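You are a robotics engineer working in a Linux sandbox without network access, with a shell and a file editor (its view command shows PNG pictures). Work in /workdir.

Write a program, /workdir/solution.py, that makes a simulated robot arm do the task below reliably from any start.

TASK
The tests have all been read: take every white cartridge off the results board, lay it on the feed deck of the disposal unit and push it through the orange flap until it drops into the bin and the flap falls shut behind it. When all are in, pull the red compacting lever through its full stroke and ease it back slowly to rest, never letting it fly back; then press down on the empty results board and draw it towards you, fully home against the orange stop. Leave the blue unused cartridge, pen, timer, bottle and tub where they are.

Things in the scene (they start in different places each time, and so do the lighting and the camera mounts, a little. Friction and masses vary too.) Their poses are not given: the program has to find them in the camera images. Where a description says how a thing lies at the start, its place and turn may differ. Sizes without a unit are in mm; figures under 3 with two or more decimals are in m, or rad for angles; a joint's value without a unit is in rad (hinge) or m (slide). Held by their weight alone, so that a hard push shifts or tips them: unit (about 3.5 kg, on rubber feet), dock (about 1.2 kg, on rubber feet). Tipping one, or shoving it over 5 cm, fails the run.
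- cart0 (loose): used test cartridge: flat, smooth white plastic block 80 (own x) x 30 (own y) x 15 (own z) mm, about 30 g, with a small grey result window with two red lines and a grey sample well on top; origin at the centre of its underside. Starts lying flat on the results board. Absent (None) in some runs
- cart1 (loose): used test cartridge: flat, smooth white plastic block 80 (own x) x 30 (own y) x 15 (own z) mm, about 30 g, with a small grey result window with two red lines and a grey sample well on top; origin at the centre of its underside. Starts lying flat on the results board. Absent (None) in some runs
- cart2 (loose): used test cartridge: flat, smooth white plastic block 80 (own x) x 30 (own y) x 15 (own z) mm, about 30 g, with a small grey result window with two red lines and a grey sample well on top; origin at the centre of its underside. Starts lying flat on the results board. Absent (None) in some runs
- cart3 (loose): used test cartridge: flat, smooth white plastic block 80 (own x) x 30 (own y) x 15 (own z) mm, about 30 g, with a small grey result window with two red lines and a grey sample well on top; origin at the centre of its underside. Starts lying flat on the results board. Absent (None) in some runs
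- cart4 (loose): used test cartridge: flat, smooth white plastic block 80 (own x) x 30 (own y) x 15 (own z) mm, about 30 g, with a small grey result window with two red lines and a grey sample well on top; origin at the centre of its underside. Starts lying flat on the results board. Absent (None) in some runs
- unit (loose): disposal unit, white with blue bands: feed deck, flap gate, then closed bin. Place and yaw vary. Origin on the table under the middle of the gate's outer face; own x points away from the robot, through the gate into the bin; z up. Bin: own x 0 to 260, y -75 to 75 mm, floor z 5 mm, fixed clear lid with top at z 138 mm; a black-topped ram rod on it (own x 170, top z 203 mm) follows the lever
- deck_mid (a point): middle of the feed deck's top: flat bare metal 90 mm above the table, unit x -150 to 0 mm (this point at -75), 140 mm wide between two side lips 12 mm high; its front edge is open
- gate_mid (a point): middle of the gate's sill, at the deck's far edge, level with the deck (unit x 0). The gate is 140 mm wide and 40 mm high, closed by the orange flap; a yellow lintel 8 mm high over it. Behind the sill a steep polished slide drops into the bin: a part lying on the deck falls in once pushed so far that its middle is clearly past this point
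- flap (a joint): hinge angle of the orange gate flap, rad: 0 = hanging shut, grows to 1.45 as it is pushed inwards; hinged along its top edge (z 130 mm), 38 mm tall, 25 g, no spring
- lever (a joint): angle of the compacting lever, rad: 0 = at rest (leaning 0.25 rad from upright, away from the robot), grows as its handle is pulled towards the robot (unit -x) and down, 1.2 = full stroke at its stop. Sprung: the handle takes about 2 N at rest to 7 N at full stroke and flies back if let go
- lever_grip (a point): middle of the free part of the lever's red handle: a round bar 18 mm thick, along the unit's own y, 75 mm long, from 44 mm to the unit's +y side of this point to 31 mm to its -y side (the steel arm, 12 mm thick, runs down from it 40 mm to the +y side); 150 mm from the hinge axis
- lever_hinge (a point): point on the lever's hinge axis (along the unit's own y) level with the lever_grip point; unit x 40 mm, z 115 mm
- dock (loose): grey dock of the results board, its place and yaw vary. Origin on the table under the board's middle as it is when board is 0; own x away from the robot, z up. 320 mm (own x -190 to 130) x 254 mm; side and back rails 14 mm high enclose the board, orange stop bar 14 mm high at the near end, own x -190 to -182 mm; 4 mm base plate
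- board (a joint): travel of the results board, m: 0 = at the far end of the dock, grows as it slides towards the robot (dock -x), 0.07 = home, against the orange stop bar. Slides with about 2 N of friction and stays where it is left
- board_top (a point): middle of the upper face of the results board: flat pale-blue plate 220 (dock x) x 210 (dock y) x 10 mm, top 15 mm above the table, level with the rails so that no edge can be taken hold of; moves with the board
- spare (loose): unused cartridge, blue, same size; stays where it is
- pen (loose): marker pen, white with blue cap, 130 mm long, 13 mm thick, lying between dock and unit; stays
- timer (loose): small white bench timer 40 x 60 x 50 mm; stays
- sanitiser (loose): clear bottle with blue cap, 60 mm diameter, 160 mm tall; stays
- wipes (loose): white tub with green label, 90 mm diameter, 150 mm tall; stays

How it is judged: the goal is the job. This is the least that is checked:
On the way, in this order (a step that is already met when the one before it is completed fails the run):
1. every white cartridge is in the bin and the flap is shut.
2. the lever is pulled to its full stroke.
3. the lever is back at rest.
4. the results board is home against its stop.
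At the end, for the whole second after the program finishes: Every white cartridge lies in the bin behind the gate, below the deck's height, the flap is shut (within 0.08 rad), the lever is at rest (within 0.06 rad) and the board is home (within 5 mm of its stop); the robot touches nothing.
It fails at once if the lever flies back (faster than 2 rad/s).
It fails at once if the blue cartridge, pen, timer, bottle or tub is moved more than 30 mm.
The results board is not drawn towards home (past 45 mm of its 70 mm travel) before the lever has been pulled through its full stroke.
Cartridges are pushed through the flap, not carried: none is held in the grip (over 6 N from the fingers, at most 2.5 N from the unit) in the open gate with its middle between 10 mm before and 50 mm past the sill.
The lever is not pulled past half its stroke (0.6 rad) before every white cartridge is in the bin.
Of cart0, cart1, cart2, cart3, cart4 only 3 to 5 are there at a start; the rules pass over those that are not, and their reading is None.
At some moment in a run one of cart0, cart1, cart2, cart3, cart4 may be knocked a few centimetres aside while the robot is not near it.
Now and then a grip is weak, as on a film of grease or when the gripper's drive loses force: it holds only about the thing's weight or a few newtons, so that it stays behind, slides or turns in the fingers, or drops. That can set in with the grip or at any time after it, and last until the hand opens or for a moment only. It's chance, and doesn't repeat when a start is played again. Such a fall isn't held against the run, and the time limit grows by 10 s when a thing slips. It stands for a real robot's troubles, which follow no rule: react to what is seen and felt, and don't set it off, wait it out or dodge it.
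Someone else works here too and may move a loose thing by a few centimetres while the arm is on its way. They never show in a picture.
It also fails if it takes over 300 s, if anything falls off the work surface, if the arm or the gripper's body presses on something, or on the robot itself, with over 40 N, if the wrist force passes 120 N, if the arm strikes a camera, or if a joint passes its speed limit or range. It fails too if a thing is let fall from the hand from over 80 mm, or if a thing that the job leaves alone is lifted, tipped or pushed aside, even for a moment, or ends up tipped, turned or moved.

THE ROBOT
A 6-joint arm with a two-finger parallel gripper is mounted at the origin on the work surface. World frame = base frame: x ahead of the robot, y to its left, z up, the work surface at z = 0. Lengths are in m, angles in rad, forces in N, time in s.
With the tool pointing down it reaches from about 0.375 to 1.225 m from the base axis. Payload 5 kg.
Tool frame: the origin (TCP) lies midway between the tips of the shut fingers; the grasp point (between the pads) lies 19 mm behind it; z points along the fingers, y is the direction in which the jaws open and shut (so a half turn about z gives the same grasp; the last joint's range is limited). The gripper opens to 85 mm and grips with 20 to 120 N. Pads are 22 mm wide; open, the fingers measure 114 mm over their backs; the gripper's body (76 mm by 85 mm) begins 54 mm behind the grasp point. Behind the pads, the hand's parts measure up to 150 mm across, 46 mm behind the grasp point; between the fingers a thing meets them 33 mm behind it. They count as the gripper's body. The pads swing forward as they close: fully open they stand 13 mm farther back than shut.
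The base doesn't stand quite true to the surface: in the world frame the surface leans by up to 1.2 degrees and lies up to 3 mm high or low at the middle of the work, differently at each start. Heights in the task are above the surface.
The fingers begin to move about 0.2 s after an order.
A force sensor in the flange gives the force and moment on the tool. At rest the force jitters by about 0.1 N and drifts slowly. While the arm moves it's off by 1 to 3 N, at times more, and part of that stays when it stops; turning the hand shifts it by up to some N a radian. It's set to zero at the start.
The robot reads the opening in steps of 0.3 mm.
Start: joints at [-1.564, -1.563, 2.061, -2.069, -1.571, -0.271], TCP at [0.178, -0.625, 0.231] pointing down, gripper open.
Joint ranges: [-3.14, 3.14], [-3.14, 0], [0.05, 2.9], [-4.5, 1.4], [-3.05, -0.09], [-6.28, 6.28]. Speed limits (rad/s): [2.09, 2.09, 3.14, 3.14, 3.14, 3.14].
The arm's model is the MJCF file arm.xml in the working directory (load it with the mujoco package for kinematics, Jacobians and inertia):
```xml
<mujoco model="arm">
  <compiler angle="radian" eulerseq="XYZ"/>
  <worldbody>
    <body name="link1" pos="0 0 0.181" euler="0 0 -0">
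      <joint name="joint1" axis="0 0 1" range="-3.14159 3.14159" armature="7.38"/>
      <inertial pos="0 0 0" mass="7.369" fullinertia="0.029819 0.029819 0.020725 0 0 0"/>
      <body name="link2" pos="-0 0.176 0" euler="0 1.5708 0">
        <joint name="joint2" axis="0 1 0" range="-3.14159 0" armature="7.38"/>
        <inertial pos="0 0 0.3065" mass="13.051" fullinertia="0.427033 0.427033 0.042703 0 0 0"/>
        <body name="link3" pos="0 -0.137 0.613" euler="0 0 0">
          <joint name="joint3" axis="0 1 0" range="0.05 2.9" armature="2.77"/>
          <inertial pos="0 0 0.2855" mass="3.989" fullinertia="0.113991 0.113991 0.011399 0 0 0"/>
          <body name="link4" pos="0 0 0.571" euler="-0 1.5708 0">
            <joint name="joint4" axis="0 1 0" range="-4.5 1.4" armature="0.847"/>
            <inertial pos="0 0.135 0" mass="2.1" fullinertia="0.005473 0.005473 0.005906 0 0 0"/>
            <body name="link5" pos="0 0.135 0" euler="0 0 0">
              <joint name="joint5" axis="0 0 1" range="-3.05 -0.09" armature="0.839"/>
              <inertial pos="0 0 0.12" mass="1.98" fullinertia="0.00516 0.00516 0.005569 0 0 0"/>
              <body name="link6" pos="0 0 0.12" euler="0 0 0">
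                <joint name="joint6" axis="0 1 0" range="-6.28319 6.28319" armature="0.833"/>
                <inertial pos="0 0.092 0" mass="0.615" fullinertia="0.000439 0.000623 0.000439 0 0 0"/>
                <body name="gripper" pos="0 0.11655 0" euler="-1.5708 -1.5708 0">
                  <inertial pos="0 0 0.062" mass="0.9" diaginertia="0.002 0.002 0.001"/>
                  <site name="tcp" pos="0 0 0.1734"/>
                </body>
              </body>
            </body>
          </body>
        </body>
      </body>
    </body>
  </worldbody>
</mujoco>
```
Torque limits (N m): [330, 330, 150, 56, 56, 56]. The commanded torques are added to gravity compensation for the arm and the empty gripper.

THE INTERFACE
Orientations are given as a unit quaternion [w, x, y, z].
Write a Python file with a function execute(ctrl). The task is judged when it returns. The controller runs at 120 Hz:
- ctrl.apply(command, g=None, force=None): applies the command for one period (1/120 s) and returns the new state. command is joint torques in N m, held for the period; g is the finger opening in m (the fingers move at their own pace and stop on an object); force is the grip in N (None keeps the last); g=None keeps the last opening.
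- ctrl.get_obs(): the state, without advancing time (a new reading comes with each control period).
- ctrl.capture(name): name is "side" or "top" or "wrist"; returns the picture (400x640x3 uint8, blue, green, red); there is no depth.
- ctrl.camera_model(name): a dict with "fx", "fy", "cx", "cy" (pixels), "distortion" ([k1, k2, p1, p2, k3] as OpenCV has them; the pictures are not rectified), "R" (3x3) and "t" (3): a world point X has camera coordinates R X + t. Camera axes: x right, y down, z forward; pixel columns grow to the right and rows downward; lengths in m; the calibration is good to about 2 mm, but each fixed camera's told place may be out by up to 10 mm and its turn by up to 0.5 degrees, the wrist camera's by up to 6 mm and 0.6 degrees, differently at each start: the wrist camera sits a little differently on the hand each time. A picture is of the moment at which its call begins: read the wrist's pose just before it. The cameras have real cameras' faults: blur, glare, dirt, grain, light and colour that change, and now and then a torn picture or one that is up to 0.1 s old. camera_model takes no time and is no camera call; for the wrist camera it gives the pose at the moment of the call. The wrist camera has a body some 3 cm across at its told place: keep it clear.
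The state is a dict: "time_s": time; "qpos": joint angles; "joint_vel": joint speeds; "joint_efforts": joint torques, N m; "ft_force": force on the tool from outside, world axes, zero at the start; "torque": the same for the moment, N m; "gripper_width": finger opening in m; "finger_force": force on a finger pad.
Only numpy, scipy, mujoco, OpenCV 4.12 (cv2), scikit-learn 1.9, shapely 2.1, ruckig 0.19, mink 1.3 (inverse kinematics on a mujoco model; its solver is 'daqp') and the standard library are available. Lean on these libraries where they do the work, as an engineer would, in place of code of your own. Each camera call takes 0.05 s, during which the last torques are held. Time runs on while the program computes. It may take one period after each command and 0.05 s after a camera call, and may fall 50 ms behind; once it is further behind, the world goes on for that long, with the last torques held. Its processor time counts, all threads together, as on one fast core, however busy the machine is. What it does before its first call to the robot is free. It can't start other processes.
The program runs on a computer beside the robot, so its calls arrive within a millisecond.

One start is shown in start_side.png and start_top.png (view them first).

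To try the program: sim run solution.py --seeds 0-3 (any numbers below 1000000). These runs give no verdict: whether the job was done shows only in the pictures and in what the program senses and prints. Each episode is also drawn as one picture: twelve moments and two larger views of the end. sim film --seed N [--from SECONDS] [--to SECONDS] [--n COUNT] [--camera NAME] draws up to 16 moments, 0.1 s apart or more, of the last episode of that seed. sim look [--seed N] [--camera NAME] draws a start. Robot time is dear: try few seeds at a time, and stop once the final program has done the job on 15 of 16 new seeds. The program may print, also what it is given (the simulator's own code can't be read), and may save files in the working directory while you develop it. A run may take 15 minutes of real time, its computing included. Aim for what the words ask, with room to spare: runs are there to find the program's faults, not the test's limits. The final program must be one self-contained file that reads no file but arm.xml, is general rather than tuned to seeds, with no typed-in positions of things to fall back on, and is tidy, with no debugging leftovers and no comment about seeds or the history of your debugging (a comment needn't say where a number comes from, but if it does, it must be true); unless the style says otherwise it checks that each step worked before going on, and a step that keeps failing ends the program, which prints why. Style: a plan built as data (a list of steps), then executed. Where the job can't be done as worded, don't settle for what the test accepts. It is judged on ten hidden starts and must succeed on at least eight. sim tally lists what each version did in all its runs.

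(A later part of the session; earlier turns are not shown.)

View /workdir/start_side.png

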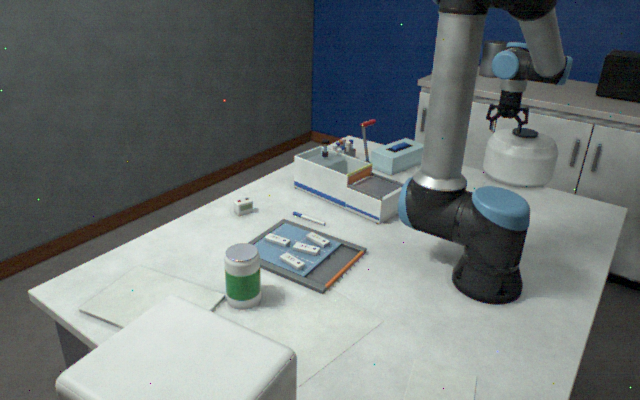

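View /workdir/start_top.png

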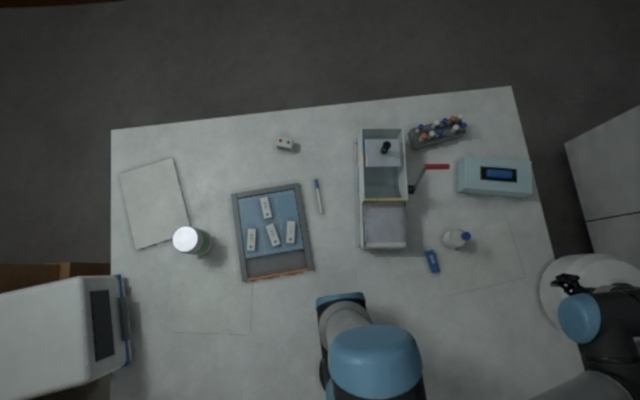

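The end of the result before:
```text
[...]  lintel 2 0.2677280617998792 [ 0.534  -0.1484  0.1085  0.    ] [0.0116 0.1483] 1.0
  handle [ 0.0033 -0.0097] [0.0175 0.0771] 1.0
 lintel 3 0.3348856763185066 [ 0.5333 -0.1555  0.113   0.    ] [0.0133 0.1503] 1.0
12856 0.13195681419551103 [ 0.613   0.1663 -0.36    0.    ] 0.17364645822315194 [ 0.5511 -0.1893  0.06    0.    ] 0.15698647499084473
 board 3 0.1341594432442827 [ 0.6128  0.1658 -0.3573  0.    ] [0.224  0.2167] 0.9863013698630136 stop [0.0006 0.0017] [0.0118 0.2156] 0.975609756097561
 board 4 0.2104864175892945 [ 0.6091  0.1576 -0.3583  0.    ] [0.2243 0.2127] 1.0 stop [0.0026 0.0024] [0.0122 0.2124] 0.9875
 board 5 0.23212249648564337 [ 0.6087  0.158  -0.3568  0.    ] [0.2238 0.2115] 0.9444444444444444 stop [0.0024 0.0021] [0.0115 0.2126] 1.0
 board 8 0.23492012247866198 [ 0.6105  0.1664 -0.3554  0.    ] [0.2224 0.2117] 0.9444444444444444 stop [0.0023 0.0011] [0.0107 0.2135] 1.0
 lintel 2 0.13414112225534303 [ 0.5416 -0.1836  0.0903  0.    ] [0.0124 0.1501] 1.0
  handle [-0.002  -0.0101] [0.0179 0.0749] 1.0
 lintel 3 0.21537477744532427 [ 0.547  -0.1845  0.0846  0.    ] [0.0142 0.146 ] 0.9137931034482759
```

```bash
cd /workdir; cat > solution.py <<'E'
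"""Bin the used cartridges, work the compacting lever, draw the results board home.

The job is a list of steps (see the end of the file). Each step checks its own result and raises
Fault if it did not work; the runner then tries again, and gives up on a step that keeps failing.
Poses are in the table frame (z = 0 on the work surface), which is measured at the start.
"""
import time
from collections import Counter
from typing import Callable, NamedTuple

import cv2
import mink
import mujoco
import numpy as np
import ruckig
import shapely
from scipy.optimize import least_squares
from scipy.spatial.transform import Rotation

DT = 1 / 120
UP = np.array([0.0, 0.0, 1.0])


class Fault(Exception):
    """A step did not have the effect it should have."""


# ---------------------------------------------------------------- geometry

class Place(NamedTuple):
    """Position and heading of a thing on the table."""
    x: float
    y: float
    yaw: float

    def at(self, x, y, z=0.0):
        """Table coordinates of points given in the thing's own frame."""
        c, s = np.cos(self.yaw), np.sin(self.yaw)
        return np.stack(np.broadcast_arrays(self.x + c * x - s * y, self.y + s * x + c * y, z), -1)

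    def local(self, point):
        """Own x and y of a point given in table coordinates."""
        c, s = np.cos(self.yaw), np.sin(self.yaw)
        dx, dy = point[0] - self.x, point[1] - self.y
        return np.array([c * dx + s * dy, c * dy - s * dx])

    def shifted(self, x, y, turn=0.0):
        return Place(*self.at(x, y)[:2], self.yaw + turn)

    def box(self, x0, x1, y0, y1):
        corners = self.at(np.array([x0, x1, x1, x0]), np.array([y0, y0, y1, y1]))
        return shapely.Polygon(corners[:, :2])


class Mark(NamedTuple):
    """A level, coloured rectangle on a thing: its middle and its size along own x and y."""
    colour: str
    x: float
    y: float
    z: float
    length: float
    width: float


def wrap(angle, period=2 * np.pi):
    return (angle + period / 2) % period - period / 2


def transform(position, rotation):
    pose = np.eye(4)
    pose[:3, :3], pose[:3, 3] = rotation, position
    return pose


def offset_pose(v):
    """Pose from a shift and a rotation vector."""
    return transform(v[:3], Rotation.from_rotvec(v[3:]).as_matrix())


def hand(yaw, tilt=0.0, towards=0.0):
    """Hand pointing down with its camera on the side `yaw`, the tips swung by `tilt` `towards`."""
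    swing = Rotation.from_rotvec(tilt * np.array([np.sin(towards), -np.cos(towards), 0.0]))
    return (swing * Rotation.from_euler("xz", [np.pi, yaw])).as_matrix()


CART_LENGTH, CART_WIDTH, CART_HEIGHT = 0.080, 0.030, 0.015
BOARD = Mark("blue", 0.0, 0.0, 0.015, 0.220, 0.210)
STOP = Mark("orange", -0.186, 0.0, 0.014, 0.008, 0.214)
LINTEL = Mark("yellow", 0.004, 0.0, 0.138, 0.010, 0.150)
HANDLE = Mark("red", 0.077, -0.135, 0.260, 0.018, 0.075)
DECK_Z, DECK_LENGTH, DECK_HALF_WIDTH, LIP_Z = 0.090, 0.150, 0.070, 0.102
HINGE_X, HINGE_Z, LEVER_RADIUS, LEVER_LEAN, LEVER_STROKE = 0.040, 0.115, 0.150, 0.25, 1.2
BOARD_TRAVEL = 0.070

PAD_HALF_WIDTH = 0.011
TIP_GAP = 0.0035        # fingertips above the surface while gripping or pushing a cartridge
CARRY_Z = 0.165         # fingertip height between board and deck
CLEAR_Z = 0.330         # fingertip height that clears everything on the table
CRASH_FORCE = 30.0
LANES = (0.030, -0.030, 0.0)    # cartridges are spread over the gate so that they do not pile up


# ---------------------------------------------------------------- arm

class Arm:
    """Computed-torque control along Cartesian paths, guarded by the force sensor."""
    BANDWIDTH = 25.0

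    def __init__(self, ctrl):
        self.model = mujoco.MjModel.from_xml_path("arm.xml")
        self.model.opt.gravity[:] = 0
        self.data = mujoco.MjData(self.model)
        self.configuration = mink.Configuration(self.model)
        self.task = mink.FrameTask("tcp", "site", position_cost=1.0, orientation_cost=0.3)
        self.limits = [mink.ConfigurationLimit(self.model, min_distance_from_limits=0.04)]
        self.ctrl = ctrl
        self.obs = ctrl.get_obs()
        self.table = np.eye(4)
        self.q, self.qd, self.integral = np.array(self.obs["qpos"]), np.zeros(6), np.zeros(6)
        self.force = np.zeros(3)
        self.opening = self.grip_force = None
        self.last_tick = time.process_time()

    @property
    def width(self):
        return self.obs["gripper_width"]

    def forward(self, q):
        """TCP pose in the base frame."""
        self.data.qpos[:] = q
        mujoco.mj_kinematics(self.model, self.data)
        return transform(self.data.site_xpos[0], self.data.site_xmat[0].reshape(3, 3))

    def pose(self):
        """Commanded TCP position and rotation in the table frame."""
        pose = np.linalg.inv(self.table) @ self.forward(self.q)
        return pose[:3, 3], pose[:3, :3]

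    def inverse(self, position, rotation):
        self.configuration.update(self.q)
        self.task.set_target(mink.SE3.from_matrix(self.table @ transform(position, rotation)))
        for _ in range(2):
            step = mink.solve_ik(self.configuration, [self.task], 1.0, "daqp", limits=self.limits)
            self.configuration.integrate_inplace(step, 1.0)
        return self.configuration.q.copy()

    def tick(self, q):
        """One control period that takes the joint reference to q."""
        qd = (q - self.q) / DT
        error = self.q - self.obs["qpos"]
        rate_error = (qd + self.qd) / 2 - self.obs["joint_vel"]
        self.integral += error * DT
        w = self.BANDWIDTH
        feedback = 1.6 * w * rate_error + w**2 * error + 0.2 * w**3 * self.integral
        self.data.qpos[:], self.data.qvel[:] = self.obs["qpos"], qd
        self.data.qacc[:] = (qd - self.qd) / DT + feedback
        mujoco.mj_inverse(self.model, self.data)
        self.q, self.qd = q, qd
        self.obs = self.ctrl.apply(self.data.qfrc_inverse.copy(), self.opening, self.grip_force)
        self.force = 0.6 * self.force + 0.4 * np.asarray(self.obs["ft_force"])
        self.last_tick = time.process_time()

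    def wait(self, seconds):
        for _ in range(round(seconds / DT)):
            self.tick(self.q)

    def keep_still(self):
        """Keeps the servo running when called from within a long computation."""
        if time.process_time() - self.last_tick > 0.6 * DT:
            self.tick(self.q)

    def follow(self, path, rate, acceleration, until=None):
        """Follows path(s), s from 0 to 1. Brakes and returns True once until() holds."""
        generator, state, output = (ruckig.Ruckig(1, DT), ruckig.InputParameter(1),
                                    ruckig.OutputParameter(1))
        state.current_position, state.target_position = [0.0], [1.0]
        state.max_velocity, state.max_acceleration = [rate], [acceleration]
        state.max_jerk = [8 * acceleration]
        start_force = self.force
        stopped = crashed = False
        result = ruckig.Result.Working
        while result == ruckig.Result.Working:
            result = generator.update(state, output)
            self.tick(self.inverse(*path(output.new_position[0])))
            output.pass_to_input(state)
            if not stopped:
                crashed = np.linalg.norm(self.force) > np.linalg.norm(start_force) + CRASH_FORCE
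                stopped = crashed or bool(until and until())
                if stopped:
                    state.control_interface = ruckig.ControlInterface.Velocity
                    state.max_acceleration = [2.5 * acceleration]
                    state.max_jerk = [200 * acceleration]
        if crashed:
            raise Fault("the hand ran into something")
        return stopped

    def move(self, position, rotation=None, speed=0.35, until=None):
        """Straight move. Returns True if until() ended it."""
        start, start_rotation = self.pose()
        shift = np.asarray(position) - start
        turn = np.zeros(3)
        if rotation is not None:
            turn = Rotation.from_matrix(rotation @ start_rotation.T).as_rotvec()
        length, angle = max(np.linalg.norm(shift), 1e-3), max(np.linalg.norm(turn), 1e-3)

        def path(s):
            return start + s * shift, Rotation.from_rotvec(s * turn).as_matrix() @ start_rotation

        return self.follow(path, min(speed / length, 1.4 / angle), min(1.0 / length, 3.5 / angle),
                           until)

    def travel(self, position, yaw, speed=0.35, until=None):
        """Move with the hand pointing down, on an arc round the base, not winding up the wrist."""
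        start, rotation = self.pose()
        start_yaw = np.arctan2(rotation[1, 0], rotation[0, 0])
        lean = Rotation.from_matrix(hand(start_yaw).T @ rotation).as_rotvec()
        wound = self.q[0] - self.q[5]
        a, b = (np.array([np.hypot(*p[:2]), np.arctan2(p[1], p[0]), p[2], heading]) for p, heading
                in ((start, wound + wrap(start_yaw - wound)), (position, yaw)))
        length = max(np.linalg.norm(np.asarray(position) - start), 1e-3)
        angle = max(abs(b[3] - a[3]), 1e-3)

        def path(s):
            radius, bearing, z, heading = a + s * (b - a)
            return (Place(0, 0, bearing).at(radius, 0, z),
                    hand(heading) @ Rotation.from_rotvec((1 - s) * lean).as_matrix())

        return self.follow(path, min(speed / length, 1.4 / angle), min(1.0 / length, 3.5 / angle),
                           until)

    def rise(self, z, **options):
        position = self.pose()[0]
        return z > position[2] and self.move([*position[:2], z], **options)

    def feels(self, direction, newtons):
        """Condition: the force along `direction` has grown by so much from what it is now."""
        start = self.force
        return lambda: (self.force - start) @ direction > newtons

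    def set_fingers(self, opening, force=None):
        self.opening, self.grip_force = opening, force

    def settle_fingers(self):
        self.wait(0.25)
        for _ in range(20):
            before = self.width
            self.wait(0.1)
            if abs(self.width - before) < 0.0005:
                break


# ---------------------------------------------------------------- vision

class Shot:
    """A picture as white-balanced colour channels, with the camera's pose in the table frame."""

    def __init__(self, image, intrinsics, pose, keep_still):
        self.intrinsics, self.pose, self.keep_still = intrinsics, pose, keep_still
        self.projection = intrinsics @ np.linalg.inv(pose)[:3]
        image = cv2.GaussianBlur(image.astype(np.float32), (0, 0), 0.6)
        pixels = image[::4, ::4].reshape(-1, 3)
        brightness = pixels.sum(1)
        low, high = np.percentile(brightness, [65, 92])
        white = np.median(pixels[(brightness >= low) & (brightness <= high)], 0) + 1
        b, g, r = cv2.split(np.log(image / white + 0.06))
        self.channels = {"white": r, "blue": b - r, "orange": np.minimum(r - g, 2 * (g - b)),
                         "yellow": g - b - np.abs(r - g), "red": r - g - np.abs(g - b)}

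    def pixels(self, points):
        projected = points @ self.projection[:, :3].T + self.projection[:, 3]
        return projected[..., :2] / projected[..., 2:]

    def sample(self, colour, points):
        """Channel values at a two-dimensional array of points."""
        self.keep_still()
        return cv2.remap(self.channels[colour], self.pixels(points).astype(np.float32), None,
                         cv2.INTER_LINEAR, borderMode=cv2.BORDER_REPLICATE)

    def plan_view(self, colour, place, z, cells, cell):
        """The level z round a place, `cells` to each side: rows along its x, columns along y."""
        self.keep_still()
        middle = place.at(0, 0)
        grid = np.column_stack([place.at(0, cell) - middle, place.at(cell, 0) - middle,
                                place.at(-cells * cell, -cells * cell, z)])
        return cv2.warpPerspective(
            self.channels[colour], self.projection @ np.vstack([grid, UP]), (2 * cells + 1,) * 2,
            flags=cv2.INTER_LINEAR | cv2.WARP_INVERSE_MAP, borderMode=cv2.BORDER_REPLICATE)


def search(shot, marks, around, reach, swing, cell, name):
    """The place within `reach` and `swing` of `around` at which all the marks stand out best."""
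    margin, cells = round(0.14 / cell), round(reach / cell)
    best_score, best = 0.0, None
    for turn in np.linspace(-swing, swing, 2 * round(swing / 0.05) + 1):
        frame, score = around.shifted(0, 0, turn), 1.0
        for mark in marks:
            view = shot.plan_view(mark.colour, frame.shifted(mark.x, mark.y), mark.z,
                                  cells + margin, cell).clip(-0.05, 0.6)
            inner = [2 * round(size / cell / 2) + 1 for size in (mark.width, mark.length)]
            outer = [size + 2 * round(0.016 / cell) for size in inner]
            inside, total = (cv2.boxFilter(view, -1, k, normalize=False) for k in (inner, outer))
            surround = (total - inside) / (np.prod(outer) - np.prod(inner))
            contrast = inside / np.prod(inner) - surround
            score = score * contrast[margin:-margin, margin:-margin].clip(0)
        i, j = np.unravel_index(score.argmax(), score.shape)
        if score[i, j] > best_score:
            best_score, best = score[i, j], frame.shifted((i - cells) * cell, (j - cells) * cell)
    if best_score < 0.035 ** len(marks):
        raise Fault(f"the {name} is not to be seen")
    return best


def outline(shot, mark, place, reach):
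    """Points on the edges of a mark, and the outward normal (own frame) of each."""
    across = np.arange(-reach, reach + 1e-6, 0.0005)
    points, normals = [], []
    for nx, ny in ((1, 0), (-1, 0), (0, 1), (0, -1)):
        half, span = (mark.length / 2, mark.width / 2) if nx else (mark.width / 2, mark.length / 2)
        along = np.linspace(-1, 1, max(5, round(span / 0.003)))[:, None]
        along *= max(span - 0.008, 0.3 * span)
        grid = place.at(mark.x + nx * (half + across) + abs(ny) * along,
                        mark.y + ny * (half + across) + abs(nx) * along, mark.z)
        values = cv2.GaussianBlur(shot.sample(mark.colour, grid), (0, 0), 2, sigmaY=0.8,
                                  borderType=cv2.BORDER_REPLICATE)
        points.append(grid[np.arange(len(grid)), np.gradient(values, axis=1).argmin(1)])
        normals += [(nx, ny)] * len(grid)
    return np.vstack(points), np.array(normals)


def edge_errors(points, normals, middle, size):
    return (middle.local(points.T).T * normals).sum(1) - np.abs(normals) @ size / 2


def refine(shot, mark, place, reaches=(0.012, 0.005)):
    """Fits a mark to its edges. Returns the thing's place and the mark with its size as seen."""
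    for reach in reaches:
        edges = outline(shot, mark, place, reach)
        fit = least_squares(lambda v, *seen: edge_errors(*seen, Place(*v[:3]), v[3:]),
                            [*place.shifted(mark.x, mark.y), mark.length, mark.width],
                            args=edges, loss="soft_l1", f_scale=0.0005, max_nfev=20).x
        place = Place(*fit[:3]).shifted(-mark.x, -mark.y)
        mark = mark._replace(length=fit[3], width=fit[4])
    return place, mark


class Cartridge(NamedTuple):
    place: Place
    floor: float    # height of what it lies on
    score: float

    def footprint(self):
        return self.place.box(-CART_LENGTH / 2, CART_LENGTH / 2, -CART_WIDTH / 2, CART_WIDTH / 2)


def find_cartridges(shot, around, reach, floor, full_contrast, least_score):
    """Cartridge-sized patches that are brighter than their surroundings, the clearest first."""
    cell, margin = 0.002, 26
    cells = round(reach / cell)
    top = Mark("white", 0, 0, floor + CART_HEIGHT, CART_LENGTH, CART_WIDTH)

    def shift(view, i, j):
        return view[margin + i:i - margin, margin + j:j - margin]

    candidates = []
    for turn in np.linspace(-np.pi / 2, np.pi / 2, 36, endpoint=False):
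        frame = around.shifted(0, 0, turn)
        view = shot.plan_view(top.colour, frame, top.z, cells + margin, cell)
        sides, ends = cv2.blur(view, (1, 17)), cv2.blur(view, (11, 1))
        steps = [shift(sides, i, 5 * s) - np.minimum(shift(sides, i, 9 * s), shift(sides, i, 11 * s))
                 for i in (-10, 10) for s in (-1, 1)]
        steps += [shift(ends, 18 * s, 0) - np.minimum(shift(ends, 22 * s, 0), shift(ends, 24 * s, 0))
                  for s in (-1, 1)]
        score = cv2.blur(np.mean(np.tanh(np.array(steps) / full_contrast), 0), (3, 3))
        peaks = (score > least_score) & (score == cv2.dilate(score, np.ones((11, 11))))
        candidates += [Cartridge(frame.shifted((i - cells) * cell, (j - cells) * cell), floor,
                                 score[i, j]) for i, j in np.argwhere(peaks)]
    return [c._replace(place=refine(shot, top, c.place, (0.006, 0.003))[0])
            for c in distinct(candidates)]


def distinct(cartridges):
    """Keeps the clearest of overlapping sightings."""
    kept = []
    for cartridge in sorted(cartridges, key=lambda c: -c.score):
        core = cartridge.footprint().buffer(-0.007)
        if not any(core.intersects(other.footprint()) for other in kept):
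            kept.append(cartridge)
    return kept


class Eyes:
    """The cameras, and the calibration of the wrist camera's mount and of the table's lie."""

    def __init__(self, arm):
        self.arm = arm
        self.told_mount = np.linalg.inv(arm.forward(arm.obs["qpos"])) @ self.told("wrist")[2]
        self.mount = self.told_mount
        self.views = []     # (hand pose, rays to the board's edges, edge normals)
        self.touches = []   # (TCP in the base frame, its known height above the table)

    def told(self, camera):
        model = self.arm.ctrl.camera_model(camera)
        intrinsics = np.array([[model["fx"], 0, model["cx"]], [0, model["fy"], model["cy"]], UP])
        pose = np.linalg.inv(transform(model["t"], model["R"]))
        return intrinsics, np.asarray(model["distortion"]), pose

    def look(self, camera="wrist"):
        """Median of three pictures taken at rest, which is proof against a torn or stale one."""
        arm, frames = self.arm, []
        arm.wait(0.1)
        for _ in range(3):
            arm.wait(0.03)
            frames.append(arm.ctrl.capture(camera))
        a, b, c = frames
        image = np.maximum(np.minimum(a, b), np.minimum(np.maximum(a, b), c))
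        intrinsics, distortion, pose = self.told(camera)
        if distortion.any():
            image = cv2.undistort(image, intrinsics, distortion)
        if camera == "wrist":
            pose = arm.forward(arm.obs["qpos"]) @ self.mount
        return Shot(image, intrinsics, np.linalg.inv(arm.table) @ pose, arm.keep_still)

    def under(self, place, z):
        """TCP position that puts the wrist camera over a place, with the hand at its yaw."""
        return place.at(-self.mount[0, 3], self.mount[1, 3], z)

    def look_down_on(self, place, z):
        self.arm.travel(self.under(place, z), place.yaw)
        return self.look()

    def add_view(self, shot, points, normals):
        rays = (points - shot.pose[:3, 3]) @ shot.pose[:3, :3]
        self.views.append((self.arm.table @ shot.pose @ np.linalg.inv(self.mount), rays, normals))

    def calibrate(self, board):
        """Fits mount and table to the views and touches. Returns the worst view's edge error."""
        spread = np.array([0.004] * 3 + [0.006] * 3 + [0.003, 0.012, 0.012] + [0.004] * 2)
        pivot = transform(board.at(0, 0), np.eye(3))

        def unpack(v):
            table = pivot @ offset_pose([0, 0, *v[6:9], 0]) @ np.linalg.inv(pivot)
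            return self.told_mount @ offset_pose(v[:6]), table

        def view_errors(v):
            mount, table = unpack(v)
            for hand_pose, rays, normals in self.views:
                camera = np.linalg.inv(table) @ hand_pose @ mount
                rays = rays @ camera[:3, :3].T
                points = camera[:3, 3] + rays * (BOARD.z - camera[2, 3]) / rays[:, 2:]
                yield edge_errors(points, normals, board.shifted(*v[11:]),
                                  v[9:11] + [BOARD.length, BOARD.width])

        def residuals(v):
            self.arm.keep_still()
            to_table = np.linalg.inv(unpack(v)[1])
            edges = 0.5 * np.arctan(np.concatenate(list(view_errors(v))) / 0.001)
            heights = [(to_table[2] @ [*point, 1] - z) / 0.0002 for point, z in self.touches]
            return np.concatenate([edges, heights, v[:11] / spread])

        fit = least_squares(residuals, np.zeros(14), x_scale=0.005, ftol=1e-5, max_nfev=60).x
        self.mount, self.arm.table = unpack(fit)
        return max(np.percentile(np.abs(errors), 65) for errors in view_errors(fit))


# ---------------------------------------------------------------- grasp planning

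class Grasp(NamedTuple):
    place: Place    # of the hand
    offset: float   # of the hand from the cartridge's middle, along the hand's x
    opening: float
    clearance: float
    merit: float


def hand_parts(place, opening):
    """Outlines of the parts of the upright hand, with their heights above the fingertips."""
    half = opening / 2
    return [(place.box(-0.011, 0.011, half, half + 0.010), 0.0),
            (place.box(-0.011, 0.011, -half - 0.010, -half), 0.0),
            (place.box(-0.014, 0.014, -half - 0.016, half + 0.016), 0.018),
            (place.box(-0.020, 0.020, -half - 0.035, half + 0.035), 0.038),
            (place.box(-0.020, 0.020, -0.070, 0.070), 0.060),
            (place.box(-0.038, 0.038, -0.043, 0.043), 0.070),
            (place.box(0.058, 0.098, -0.046, -0.006), 0.118)]


def clearance(place, opening, tip_z, obstacles):
    """Least distance from the hand to obstacles, given as (outline, height of the top)."""
    return min((part.distance(shape) for part, z in hand_parts(place, opening)
                for shape, top in obstacles if top > tip_z + z), default=1.0)


def best_grasp(cartridge, obstacles):
    """The grasp across a cartridge that has room for the hand and is nearest its middle."""
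    grasps = []
    ahead = wrap(cartridge.place.yaw, np.pi)
    for yaw in (ahead, wrap(ahead + np.pi)):
        for offset in (0.0, 0.012, -0.012, 0.024, -0.024):
            for opening in (0.048, 0.039):
                place = cartridge.place._replace(yaw=yaw).shifted(offset, 0)
                room = min(clearance(place, opening, cartridge.floor + TIP_GAP, obstacles),
                           (opening - CART_WIDTH) / 2, 0.007)
                merit = room - 0.08 * abs(offset) - 0.0005 * abs(yaw)
                grasps.append(Grasp(place, offset, opening, room, merit))
    return max(grasps, key=lambda grasp: grasp.merit)


# ---------------------------------------------------------------- the steps

class Job:
    """What is known of the scene, and the actions that the plan is made of."""

    def __init__(self, ctrl):
        self.arm = Arm(ctrl)
        self.eyes = Eyes(self.arm)
        self.board = self.unit = None
        self.count = 0          # cartridges on the board at the start
        self.grasp = None       # while a cartridge is in the hand
        self.stray = None       # where one was lost
        self.laid = None        # where one lies on the deck, in the unit's frame

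    # -- looking

    def see_board(self, shot):
        rough = search(shot, [BOARD, STOP._replace(x=STOP.x + 0.005, length=0.016)], self.board,
                       0.07, 0.3, 0.004, "board")
        self.board, seen = refine(shot, BOARD, rough)
        return seen

    def see_unit(self, shot):
        rough = search(shot, [LINTEL], self.unit, 0.07, 0.3, 0.002, "lintel")
        self.unit, seen = refine(shot, LINTEL, rough)
        if abs(seen.width - LINTEL.width) > 0.012:
            raise Fault("the lintel is not seen whole")

    def go_to_gate(self, until=None):
        """Brings the camera right over the lintel, wherever the unit now stands."""
        for _ in range(3):
            before = self.unit
            if self.arm.travel(self.eyes.under(before, CARRY_Z), before.yaw, until=until):
                return None
            shot = self.eyes.look()
            self.see_unit(shot)
            if np.linalg.norm(before.local(self.unit)) < 0.008:
                return shot
        raise Fault("the unit's place does not settle")

    def dock_area(self):
        return self.board.box(-0.190, 0.135, -0.127, 0.127)

    def on_dock(self, shot):
        found = find_cartridges(shot, self.board, 0.19, BOARD.z, 0.2, 0.62)
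        return [c for c in found if shapely.contains_xy(self.dock_area(), *c.place[:2])]

    def survey_dock(self):
        shot = self.eyes.look_down_on(self.board, CARRY_Z + 0.02)
        self.see_board(shot)
        return self.on_dock(shot)

    def obstacles(self, cartridges):
        unit = self.unit
        return [(c.footprint(), c.floor + CART_HEIGHT) for c in cartridges] + [
            (unit.box(-DECK_LENGTH, 0, -0.076, 0.076), DECK_Z),
            (unit.box(-DECK_LENGTH, 0, DECK_HALF_WIDTH, 0.076), LIP_Z),
            (unit.box(-DECK_LENGTH, 0, -0.076, -DECK_HALF_WIDTH), LIP_Z),
            (unit.box(0, 0.260, -0.076, 0.076), LINTEL.z),
            (unit.box(0.025, 0.090, -0.180, -0.090), 0.270),
            (self.dock_area(), BOARD.z)]

    # -- setting up

    def find_things(self):
        shot = self.eyes.look("top")
        in_reach = Place(0.7, 0.0, 0.0)
        self.board = search(shot, [BOARD, STOP], in_reach, 0.5, 1.0, 0.005, "dock")
        self.unit = search(shot, [LINTEL, HANDLE], in_reach, 0.5, 1.0, 0.005, "unit")
        self.arm.rise(CLEAR_Z)
        self.arm.travel(self.board.at(0, 0, CLEAR_Z), self.board.yaw)

    def calibrate_camera(self):
        """Seeing the board with the hand turned several ways reveals the camera's mount."""
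        self.eyes.views.clear()
        for x, y, turn, z in ((0.05, 0.04, 1.6, 0.29), (0.0, -0.02, 1.2, 0.19),
                              (0.0, 0.03, -1.6, 0.19), (0.0, 0.0, 0.0, 0.185)):
            shot = self.eyes.look_down_on(self.board.shifted(x, y, turn), z)
            seen = self.see_board(shot)
            self.eyes.add_view(shot, *outline(shot, seen, self.board, 0.005))
        if self.eyes.calibrate(self.board) > 0.0015:
            raise Fault("the views of the board disagree")

    def touch(self, place, z):
        """Feels for a surface of known height with the shut fingers and adds it to the fit."""
        arm = self.arm
        arm.set_fingers(0.0, 40)
        arm.travel(place.at(0, 0, z + 0.06), place.yaw)
        arm.settle_fingers()
        if arm.move(place.at(0, 0, z + 0.010), speed=0.05, until=arm.feels(UP, 6)):
            raise Fault("something lies where the surface was to be felt")
        arm.wait(0.2)
        if not arm.move(place.at(0, 0, z - 0.010), speed=0.008, until=arm.feels(UP, 3.5)):
            raise Fault("no surface was felt")
        self.eyes.touches.append((arm.forward(arm.obs["qpos"])[:3, 3], z))
        arm.rise(CARRY_Z)
        self.eyes.calibrate(self.calibration_board)

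    def feel_board(self):
        self.calibration_board = self.board
        cartridges = self.survey_dock()
        self.count = len(cartridges)
        if not 3 <= self.count <= 5:
            raise Fault(f"{self.count} cartridges are seen where there should be 3 to 5")
        taken = shapely.union_all([c.footprint() for c in cartridges])
        spots = [self.board.shifted(x, y) for x in np.linspace(-0.07, 0.07, 9)
                 for y in np.linspace(-0.07, 0.07, 9)]
        self.touch(max(spots, key=lambda s: taken.distance(shapely.Point(s[:2]))), BOARD.z)

    def feel_deck(self):
        self.go_to_gate()
        self.touch(self.unit.shifted(-DECK_LENGTH / 2, 0), DECK_Z)

    # -- cartridges

    def slipped(self):
        return self.arm.width < CART_WIDTH - 0.005

    def check_grip(self):
        if self.slipped():
            self.grasp = None
            raise Fault("the cartridge slipped from the fingers")

    def pick(self):
        arm = self.arm
        if self.grasp:
            return
        arm.set_fingers(0.06)
        cartridges = self.survey_dock()
        if not cartridges:
            raise Fault("no cartridge is to be seen")
        options = [(best_grasp(c, self.obstacles([o for o in cartridges if o is not c])), c)
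                   for c in cartridges]
        grasp, target = max(options, key=lambda option: option[0].merit)
        for _ in range(3):
            arm.travel(grasp.place.at(0, 0, target.floor + 0.075), grasp.place.yaw)
            cartridges = self.on_dock(self.eyes.look())
            if not cartridges:
                raise Fault("the cartridge has gone")
            before = target.place
            target = min(cartridges, key=lambda c: np.linalg.norm(before.local(c.place)))
            grasp = best_grasp(target, self.obstacles([c for c in cartridges if c is not target]))
            if np.linalg.norm(before.local(target.place)) < 0.008:
                break
        arm.set_fingers(grasp.opening)
        arm.travel(grasp.place.at(0, 0, target.floor + 0.035), grasp.place.yaw)
        arm.settle_fingers()
        if arm.move(grasp.place.at(0, 0, target.floor + TIP_GAP), speed=0.04,
                    until=arm.feels(UP, 6)):
            raise Fault("the fingers landed on something")
        arm.set_fingers(0.0, 40)
        arm.settle_fingers()
        if abs(arm.width - CART_WIDTH) > 0.004:
            arm.set_fingers(grasp.opening)
            arm.settle_fingers()
            raise Fault("the fingers did not close on the cartridge")
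        self.grasp = grasp
        arm.rise(target.floor + 0.03, speed=0.08, until=self.slipped)
        self.check_grip()

    def lay(self, lane):
        arm = self.arm
        arm.rise(CARRY_Z, until=self.slipped)
        self.check_grip()
        self.go_to_gate(until=self.slipped)
        self.check_grip()
        self.laid = Place(-0.060, lane, 0.0)
        spot = self.unit.shifted(self.laid.x + self.grasp.offset, lane)
        arm.travel(spot.at(0, 0, DECK_Z + 0.045), spot.yaw)
        arm.wait(0.1)
        arm.move(spot.at(0, 0, DECK_Z + TIP_GAP + 0.0005), speed=0.04, until=arm.feels(UP, 10))
        self.check_grip()
        arm.set_fingers(0.042)
        arm.settle_fingers()
        self.grasp = None
        arm.rise(DECK_Z + 0.04)

    def push(self):
        arm = self.arm
        self.go_to_gate()
        unit, laid = self.unit, self.laid
        start = laid.x - CART_LENGTH / 2 - PAD_HALF_WIDTH - 0.010
        arm.set_fingers(0.008)
        arm.travel(unit.at(start, laid.y, DECK_Z + 0.025), unit.yaw)
        arm.settle_fingers()
        if arm.move(unit.at(start, laid.y, DECK_Z + TIP_GAP), speed=0.04, until=arm.feels(UP, 6)):
            raise Fault("the fingers landed on something")
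        against = unit.at(-1, 0) - unit.at(0, 0)
        jammed = arm.move(unit.at(-0.026, laid.y, DECK_Z + TIP_GAP), speed=0.07,
                          until=arm.feels(against, 8))
        arm.wait(0.2)
        arm.move(arm.pose()[0] + 0.02 * against + 0.01 * UP)
        arm.set_fingers(0.06)
        arm.rise(DECK_Z + 0.04)
        self.eyes.look_down_on(unit.shifted(0.05, 0), CARRY_Z)

    # -- lever

    def swing_lever(self, grip_y, start, end, rate, until=None):
        """Leads the handle along its arc, giving way along the fingers and along the bar."""
        arm, unit = self.arm, self.unit

        def path(s):
            self.lever = start + s * (end - start)
            rotation = hand(unit.yaw - np.pi / 2, self.lever / 2, unit.yaw)
            load = (arm.force - self.unloaded) @ rotation * [1, 0, 1]
            self.give = (self.give + 0.0006 * DT * (load - load.clip(-1, 1))).clip(-0.007, 0.007)
            lean = LEVER_LEAN - self.lever
            handle = unit.at(HINGE_X + LEVER_RADIUS * np.sin(lean), grip_y,
                             HINGE_Z + LEVER_RADIUS * np.cos(lean))
            return handle + rotation @ (self.give + 0.019 * UP), rotation

        span = max(abs(end - start), 1e-3)
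        return arm.follow(path, rate / span, 1.5 / span, until)

    def work_lever(self):
        arm = self.arm
        self.go_to_gate()
        arm.rise(CLEAR_Z)
        arm.set_fingers(0.06)
        shot = self.eyes.look_down_on(self.unit.shifted(HANDLE.x, HANDLE.y - 0.02, -np.pi / 2), CLEAR_Z)
        rough = search(shot, [HANDLE], self.unit, 0.06, 0.2, 0.002, "handle")
        dx, dy = self.unit.local(refine(shot, HANDLE, rough)[0])
        unit, grip_y = self.unit, HANDLE.y + dy - 0.008
        arm.travel(unit.at(HANDLE.x - 0.002, grip_y, 0.30), unit.yaw - np.pi / 2)
        arm.wait(0.1)
        if arm.move(unit.at(HANDLE.x - 0.002, grip_y, HANDLE.z - 0.019+0.0008), speed=0.06, until=arm.feels(UP, 6)):
            raise Fault("the fingers landed on something")
        arm.wait(0.3)
        self.unloaded, self.give = arm.force, np.zeros(3)
        arm.set_fingers(0.0, 25)
        arm.settle_fingers()
        self.swing_lever(grip_y, 0.013, 1.1, 0.4)
        arm.wait(0.2)
        back = unit.at(np.cos(0.95), 0, np.sin(0.95)) - unit.at(0, 0)
        self.swing_lever(grip_y, 1.1, 1.3, 0.06, arm.feels(back, 7))
        arm.wait(0.3)
        self.swing_lever(grip_y, self.lever, 0.08, 0.35)
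        arm.wait(0.2)
        self.swing_lever(grip_y, self.lever, -0.04, 0.05, arm.feels(unit.at(-1, 0) - unit.at(0, 0), 5))
        arm.set_fingers(0.06)
        arm.settle_fingers()
        arm.rise(CLEAR_Z)
        self.eyes.look_down_on(self.unit.shifted(HANDLE.x, HANDLE.y - 0.02, -np.pi / 2), CLEAR_Z)
        arm.travel(self.board.at(0, 0, CLEAR_Z), self.board.yaw)

    # -- board

    def draw_board(self):
        arm = self.arm
        self.survey_dock()
        board = self.board
        arm.set_fingers(0.0, 60)
        arm.travel(board.at(0.02, 0, BOARD.z + 0.01), board.yaw)
        arm.settle_fingers()
        unloaded = arm.force
        if not arm.move(board.at(0.02, 0, BOARD.z - 0.006), speed=0.008, until=arm.feels(UP, 6)):
            raise Fault("the board was not felt")
        z, rotation = arm.pose()[0][2], arm.pose()[1]

        def path(s):
            nonlocal z
            z += 0.0004 * DT * ((arm.force - unloaded)[2] - 9)
            return board.at(0.02 - s * 0.075, 0, z), rotation

        arm.follow(path, 0.02 / 0.075, 0.3 / 0.075)
        arm.rise(CARRY_Z)
        self.eyes.look_down_on(board.shifted(-0.1, 0), CARRY_Z)


def execute(ctrl):
    cv2.setNumThreads(1)
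    job = Job(ctrl)
    job.find_things(); job.calibrate_camera(); job.feel_board(); job.feel_deck()
    for i in range(job.count):
        job.pick(); job.lay(LANES[i % 3]); job.push()
    job.work_lever(); job.draw_board()
E
cat > dev/hooks.py <<'E'

# ======== development hooks (appended to a copy of solution.py) ========
import pickle, traceback
_S=dict(shots=[],log=[],ev=[]); _A=[None]
np.set_printoptions(precision=4,suppress=True,linewidth=170)
def _fmt(r):
    if isinstance(r,(float,np.floating)): return '%.4f'%r
    if isinstance(r,(tuple,list)): return '('+' '.join(_fmt(x) for x in r)+')'
    if isinstance(r,Shot): return 'shot'
    return str(r)
def _ev(*a):
    _S['ev'].append('%6.2f #%d '%(_A[0].obs['time_s'] if _A[0] else 0,len(_S['shots'])-1)+' '.join(_fmt(x) for x in a))
_print=print
def print(*a,**k):
    _ev('PRINT',*a); _print('%.1f'%_A[0].obs['time_s'],*a)
_t=Arm.tick
def _tick(s,q):
    _A[0]=s; _t(s,q); o=s.obs
    _S['log'].append(np.concatenate([[o['time_s']],s.data.site_xpos[0],o['ft_force'],[o['gripper_width'],o['finger_force'],-1 if s.opening is None else s.opening],o['qpos'],q,o['torque']]))
Arm.tick=_tick
_si=Shot.__init__
def _init(s,image,K,pose,ks):
    _S['shots'].append((image,K,pose,_A[0].obs['time_s'])); _si(s,image,K,pose,ks)
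Shot.__init__=_init
def _wrap(cls,n,extra=None,enter=False):
    f=getattr(cls,n,None)
    if f is None: return
    def g(s,*a,**k):
        if enter: _ev('>>',n)
        r=f(s,*a,**k)
        if not enter: _ev(n,r,extra(s) if extra else '')
        return r
    setattr(cls,n,g)
_wrap(Job,'see_board',lambda s:s.board);_wrap(Job,'see_unit',lambda s:s.unit)
for n in 'on_dock on_deck on_table sightings flap_angle board_gap see_handle in_hand see_bystanders'.split(): _wrap(Job,n)
_wrap(Job,'swing_lever',lambda s:(s.lever,s.give,s.arm.force-s.unloaded,s.arm.width))
_wrap(Eyes,'calibrate',lambda s:((np.linalg.inv(s.told_mount)@s.mount)[:3,3]*1e3,np.degrees(Rotation.from_matrix((np.linalg.inv(s.told_mount)@s.mount)[:3,:3]).as_rotvec()),np.degrees(s.arm.table[:2,2]),(s.arm.table@[.6,0,0,1])[2]))
for n in 'pick lay push work_lever draw_board touch drag pull_lever ease_lever grip_lever release_lever confirm_binned'.split(): _wrap(Job,n,enter=True)
_ex=execute
def execute(ctrl):
    key=int(abs(ctrl.camera_model('top')['t'][0])*1e7)
    try: _ex(ctrl)
    except Exception: _print(traceback.format_exc())
    finally:
        _S['log']=np.array(_S['log']); pickle.dump(_S,open(f'data/k{key}.pkl','wb')); _print('KEY',key)
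E
cat > dev/run.sh <<'E'
#!/bin/bash
# usage: dev/run.sh seeds [extra hook file]
cd /workdir; cat solution.py dev/hooks.py $2 > dev/logged.py
sim run dev/logged.py --seeds $1 > dev/out.txt 2>&1
python - <<'P'
import re,os,pickle
s=None
for l in open('dev/out.txt'):
    m=re.match(r'seed (\d+):',l)
    if m: s=m.group(1)
    m=re.search(r'KEY (\d+)',l)
    if m:
        os.replace(f'data/k{m.group(1)}.pkl',f'data/s{s}.pkl')
        open(f'data/s{s}.txt','w').write('\n'.join(pickle.load(open(f'data/s{s}.pkl','rb'))['ev'])+'\n')
    else: print(l.rstrip().replace('(forces smoothed over 0.04 s; joint_speed as a share of its limit)',''))
P
E
cat > dev/show.py <<'E'
import sys,pickle,cv2,numpy as np
# show.py seed:idx ... -> m.png
I=[];C={}
for a in sys.argv[1:]:
    s,ii=a.split(':')
    if s not in C: C[s]=pickle.load(open(f'data/s{s}.pkl','rb'))['shots']
    for i in ii.split(','):
        x=C[s][int(i)]; im=np.clip(x[0]*(215/np.percentile(x[0],90)),0,255).astype(np.uint8)
        cv2.putText(im,f'{s}:{i} t={x[3]:.1f}',(5,390),0,0.6,(0,255,255),2); I.append(im)
n=2 if len(I)<=6 else 3
while len(I)%n: I.append(I[0]*0)
cv2.imwrite('m.png',np.vstack([np.hstack(I[k:k+n]) for k in range(0,len(I),n)]))
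E
cat > dev/tr.py <<'E'
import sys,pickle,numpy as np
L=pickle.load(open(f'data/s{sys.argv[1]}.pkl','rb'))['log']; a,b,d=map(float,sys.argv[2:5])
for t in np.arange(a,b,d):
    r=L[min(np.searchsorted(L[:,0],t),len(L)-1)]
    print('%6.2f p %6.1f %6.1f %6.1f  F %5.1f %5.1f %5.1f  w %4.1f ff %4.1f cmd %4.1f'%(r[0],*r[1:4]*1e3,*r[4:7],r[7]*1e3,r[8],r[9]*1e3))
E
chmod +x dev/run.sh; time dev/run.sh 1; cat data/s1.txt
```

```text
seed 1: ran (108.57 s, 0.38 s of it while the program computed)
  peaks : {'wrist_N': 5.49, 'joint_speed': 0.5}; upsets: ['cart3 knocked at 44.2 s']
  printed:
    Traceback (most recent call last):
      File "/workdir/dev/logged.py", line 826, in execute
        try: _ex(ctrl)
             ~~~^^^^^^
      File "/workdir/dev/logged.py", line 783, in execute
        job.pick(); job.lay(LANES[i % 3]); job.push()
        ~~~~~~~~^^
      File "/workdir/dev/logged.py", line 814, in g
        r=f(s,*a,**k)
      File "/workdir/dev/logged.py", line 663, in pick
        raise Fault("the fingers did not close on the cartridge")
    program.Fault: the fingers did not close on the cartridge

seed 1 drawn, picture: /workdir/pics/film_6_1.png
1 run
  6.45 #1 see_board (blue 0.0000 0.0000 0.0150 0.2290 0.2161) (0.5399 0.1425 -0.2741)
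  7.71 #2 see_board (blue 0.0000 0.0000 0.0150 0.2268 0.2145) (0.5396 0.1445 -0.2750)
 10.62 #3 see_board (blue 0.0000 0.0000 0.0150 0.2263 0.2143) (0.5494 0.1482 -0.2741)
 12.68 #4 see_board (blue 0.0000 0.0000 0.0150 0.2283 0.2144) (0.5427 0.1499 -0.2743)
 12.77 #4 calibrate 0.0004 ([ 1.7675 -0.6096 -1.6115] [0.431  0.2973 0.0711] [0.7616 0.1802] -0.0010)
 13.45 #5 see_board (blue 0.0000 0.0000 0.0150 0.2295 0.2160) (0.5457 0.1455 -0.2735)
 13.62 #5 on_dock (((0.6004 0.1309 -0.1759) 0.0150 0.9985) ((0.5761 0.0644 -0.4178) 0.0150 0.9957) ((0.5044 0.1549 -0.0882) 0.0150 0.9911) ((0.5188 0.2221 -0.4121) 0.0150 0.9885) ((0.4249 0.2393 1.2272) 0.0150 0.7343)) 
 13.62 #5 >> touch
 18.50 #5 calibrate 0.0004 ([ 1.7809 -0.3576 -2.4321] [0.4297 0.2952 0.0684] [0.7458 0.1664] -0.0001)
 20.38 #6 see_unit None (0.5271 -0.1507 0.1074)
 21.15 #7 see_unit None (0.5271 -0.1506 0.1085)
 21.15 #7 >> touch
 25.46 #7 calibrate 0.0004 ([ 1.7835 -0.356  -2.4287] [0.4301 0.295  0.0679] [0.7434 0.1606] -0.0001)
 25.46 #7 >> pick
 27.32 #8 see_board (blue 0.0000 0.0000 0.0150 0.2291 0.2160) (0.5459 0.1455 -0.2730)
 27.50 #8 on_dock (((0.6002 0.1309 -0.1748) 0.0150 0.9982) ((0.5761 0.0644 -0.4189) 0.0150 0.9948) ((0.5046 0.1548 -0.0902) 0.0150 0.9928) ((0.5188 0.2221 -0.4139) 0.0150 0.9898) ((0.4249 0.2390 1.2176) 0.0150 0.7171) ((0.3949 0.1329 -1.6907) 0.0150 0.6503)) 
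 29.06 #9 on_dock (((0.3877 0.2255 1.2734) 0.0150 0.9997) ((0.6002 0.1308 -0.1799) 0.0150 0.9970) ((0.5183 0.2220 -0.4107) 0.0150 0.9909) ((0.5763 0.0643 -0.4158) 0.0150 0.9842) ((0.3557 0.0958 -0.3689) 0.0150 0.9819) ((0.5042 0.1545 -0.0877) 0.0150 0.9722) ((0.4253 0.1927 -1.7975) 0.0150 0.8330) ((0.4284 0.3069 -0.4325) 0.0150 0.6747) ((0.5173 0.1170 -0.0878) 0.0150 0.6624) ((0.4595 0.0876 0.0373) 0.0150 0.6513) ((0.5734 0.1919 1.2791) 0.0150 0.6448)) 
 31.88 #9 >> lay
 34.40 #10 see_unit None (0.5270 -0.1504 0.1059)
 37.17 #10 >> push
 38.09 #11 see_unit None (0.5272 -0.1509 0.1053)
 43.30 #12 >> pick
 45.12 #13 see_board (blue 0.0000 0.0000 0.0150 0.2288 0.2157) (0.5452 0.1458 -0.2736)
 45.27 #13 on_dock (((0.6000 0.1310 -0.1763) 0.0150 0.9978) ((0.5758 0.0646 -0.4217) 0.0150 0.9947) ((0.5187 0.2222 -0.4150) 0.0150 0.9901) ((0.4249 0.2375 -1.8445) 0.0150 0.7221) ((0.3937 0.1328 -1.7135) 0.0150 0.6505)) 
 47.01 #14 on_dock (((0.3429 0.0945 0.5218) 0.0150 0.9997) ((0.4027 0.0838 0.4081) 0.0150 0.9968) ((0.5769 0.0639 -0.4118) 0.0150 0.9942) ((0.6008 0.1302 -0.1689) 0.0150 0.9603) ((0.5144 0.2286 -1.0058) 0.0150 0.9111) ((0.4526 0.1040 -1.3329) 0.0150 0.7962) ((0.6063 0.0919 -0.2761) 0.0150 0.7744) ((0.5174 0.1737 0.2791) 0.0150 0.7456)) 
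 49.83 #14 >> lay
 52.39 #15 see_unit None (0.5271 -0.1505 0.1062)
 55.29 #15 >> push
 56.35 #16 see_unit None (0.5272 -0.1506 0.1072)
 61.76 #17 >> pick
 63.58 #18 see_board (blue 0.0000 0.0000 0.0150 0.2290 0.2160) (0.5461 0.1456 -0.2726)
 63.76 #18 on_dock (((0.5766 0.0644 -0.4194) 0.0150 0.9949) ((0.5194 0.2222 -0.4151) 0.0150 0.9907) ((0.4243 0.2384 -1.8666) 0.0150 0.7155) ((0.3948 0.1328 -1.6844) 0.0150 0.6485)) 
 65.16 #19 on_dock (((0.5763 0.0644 -0.4179) 0.0150 0.9962) ((0.5190 0.2223 -0.4148) 0.0150 0.9579) ((0.4470 0.2375 -1.0414) 0.0150 0.8641) ((0.4532 0.2986 -0.2326) 0.0150 0.7850) ((0.3429 0.1123 1.1345) 0.0150 0.7092) ((0.4223 0.1903 -0.5769) 0.0150 0.6872) ((0.4064 0.1277 -1.7813) 0.0150 0.6737) ((0.5744 0.1084 -0.5739) 0.0150 0.6522) ((0.5846 0.2018 -1.3126) 0.0150 0.6344)) 
 67.97 #19 >> lay
 70.70 #20 see_unit None (0.5270 -0.1502 0.1058)
 73.51 #20 >> push
 74.47 #21 see_unit None (0.5270 -0.1507 0.1064)
 79.73 #22 >> pick
 81.57 #23 see_board (blue 0.0000 0.0000 0.0150 0.2292 0.2163) (0.5461 0.1459 -0.2738)
 81.76 #23 on_dock (((0.5769 0.0645 -0.4182) 0.0150 0.9950) ((0.4240 0.2375 -1.8546) 0.0150 0.7170) ((0.3938 0.1292 -1.7005) 0.0150 0.6466)) 
 83.34 #24 on_dock (((0.4142 0.0598 -0.6367) 0.0150 0.9949) ((0.5770 0.0639 -0.4225) 0.0150 0.9554) ((0.5231 0.2365 0.9696) 0.0150 0.8691) ((0.4879 0.1700 0.9338) 0.0150 0.8216) ((0.5003 0.0970 -0.9760) 0.0150 0.7339) ((0.5769 0.1936 -1.5941) 0.0150 0.6997) ((0.4349 0.0911 -0.5232) 0.0150 0.6475)) 
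 86.16 #24 >> lay
 88.53 #25 see_unit None (0.5270 -0.1507 0.1057)
 91.29 #25 >> push
 92.22 #26 see_unit None (0.5271 -0.1509 0.1067)
 97.43 #27 >> pick
 99.27 #28 see_board (blue 0.0000 0.0000 0.0150 0.2281 0.2156) (0.5455 0.1456 -0.2731)
 99.42 #28 on_dock (((0.4232 0.2380 -1.8444) 0.0150 0.7158) ((0.3947 0.1328 -1.6879) 0.0150 0.6521)) 
101.66 #29 on_dock (((0.5732 0.0070 -0.2889) 0.0150 0.9065) ((0.4964 0.1377 -0.6806) 0.0150 0.7955) ((0.4038 0.1589 0.7357) 0.0150 0.7553) ((0.4712 0.2318 -1.8531) 0.0150 0.6841) ((0.6366 -0.0016 1.1035) 0.0150 0.6822) ((0.4476 0.0758 1.0294) 0.0150 0.6567) ((0.6584 0.0782 -1.5168) 0.0150 0.6266)) 
102.77 #30 on_dock (((0.4628 0.1729 1.2342) 0.0150 0.8855) ((0.3616 0.1338 -0.5669) 0.0150 0.8665) ((0.6276 -0.0007 0.5938) 0.0150 0.8567) ((0.5869 0.0683 -0.8629) 0.0150 0.7994) ((0.4144 0.1543 -1.1796) 0.0150 0.7743) ((0.5429 0.1345 -0.7140) 0.0150 0.7445) ((0.4939 0.0701 1.0287) 0.0150 0.6660)) 
103.97 #31 on_dock (((0.3684 0.0860 -0.4579) 0.0150 0.9960) ((0.4405 0.1074 1.1067) 0.0150 0.7854) ((0.5344 0.0970 -0.5802) 0.0150 0.7075) ((0.4274 0.2446 1.2563) 0.0150 0.6789) ((0.4075 0.1409 1.1637) 0.0150 0.6453) ((0.6444 0.0035 -1.4030) 0.0150 0.6411)) 

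real	2m44.742s
user	0m0.439s
sys	0m0.054s
```

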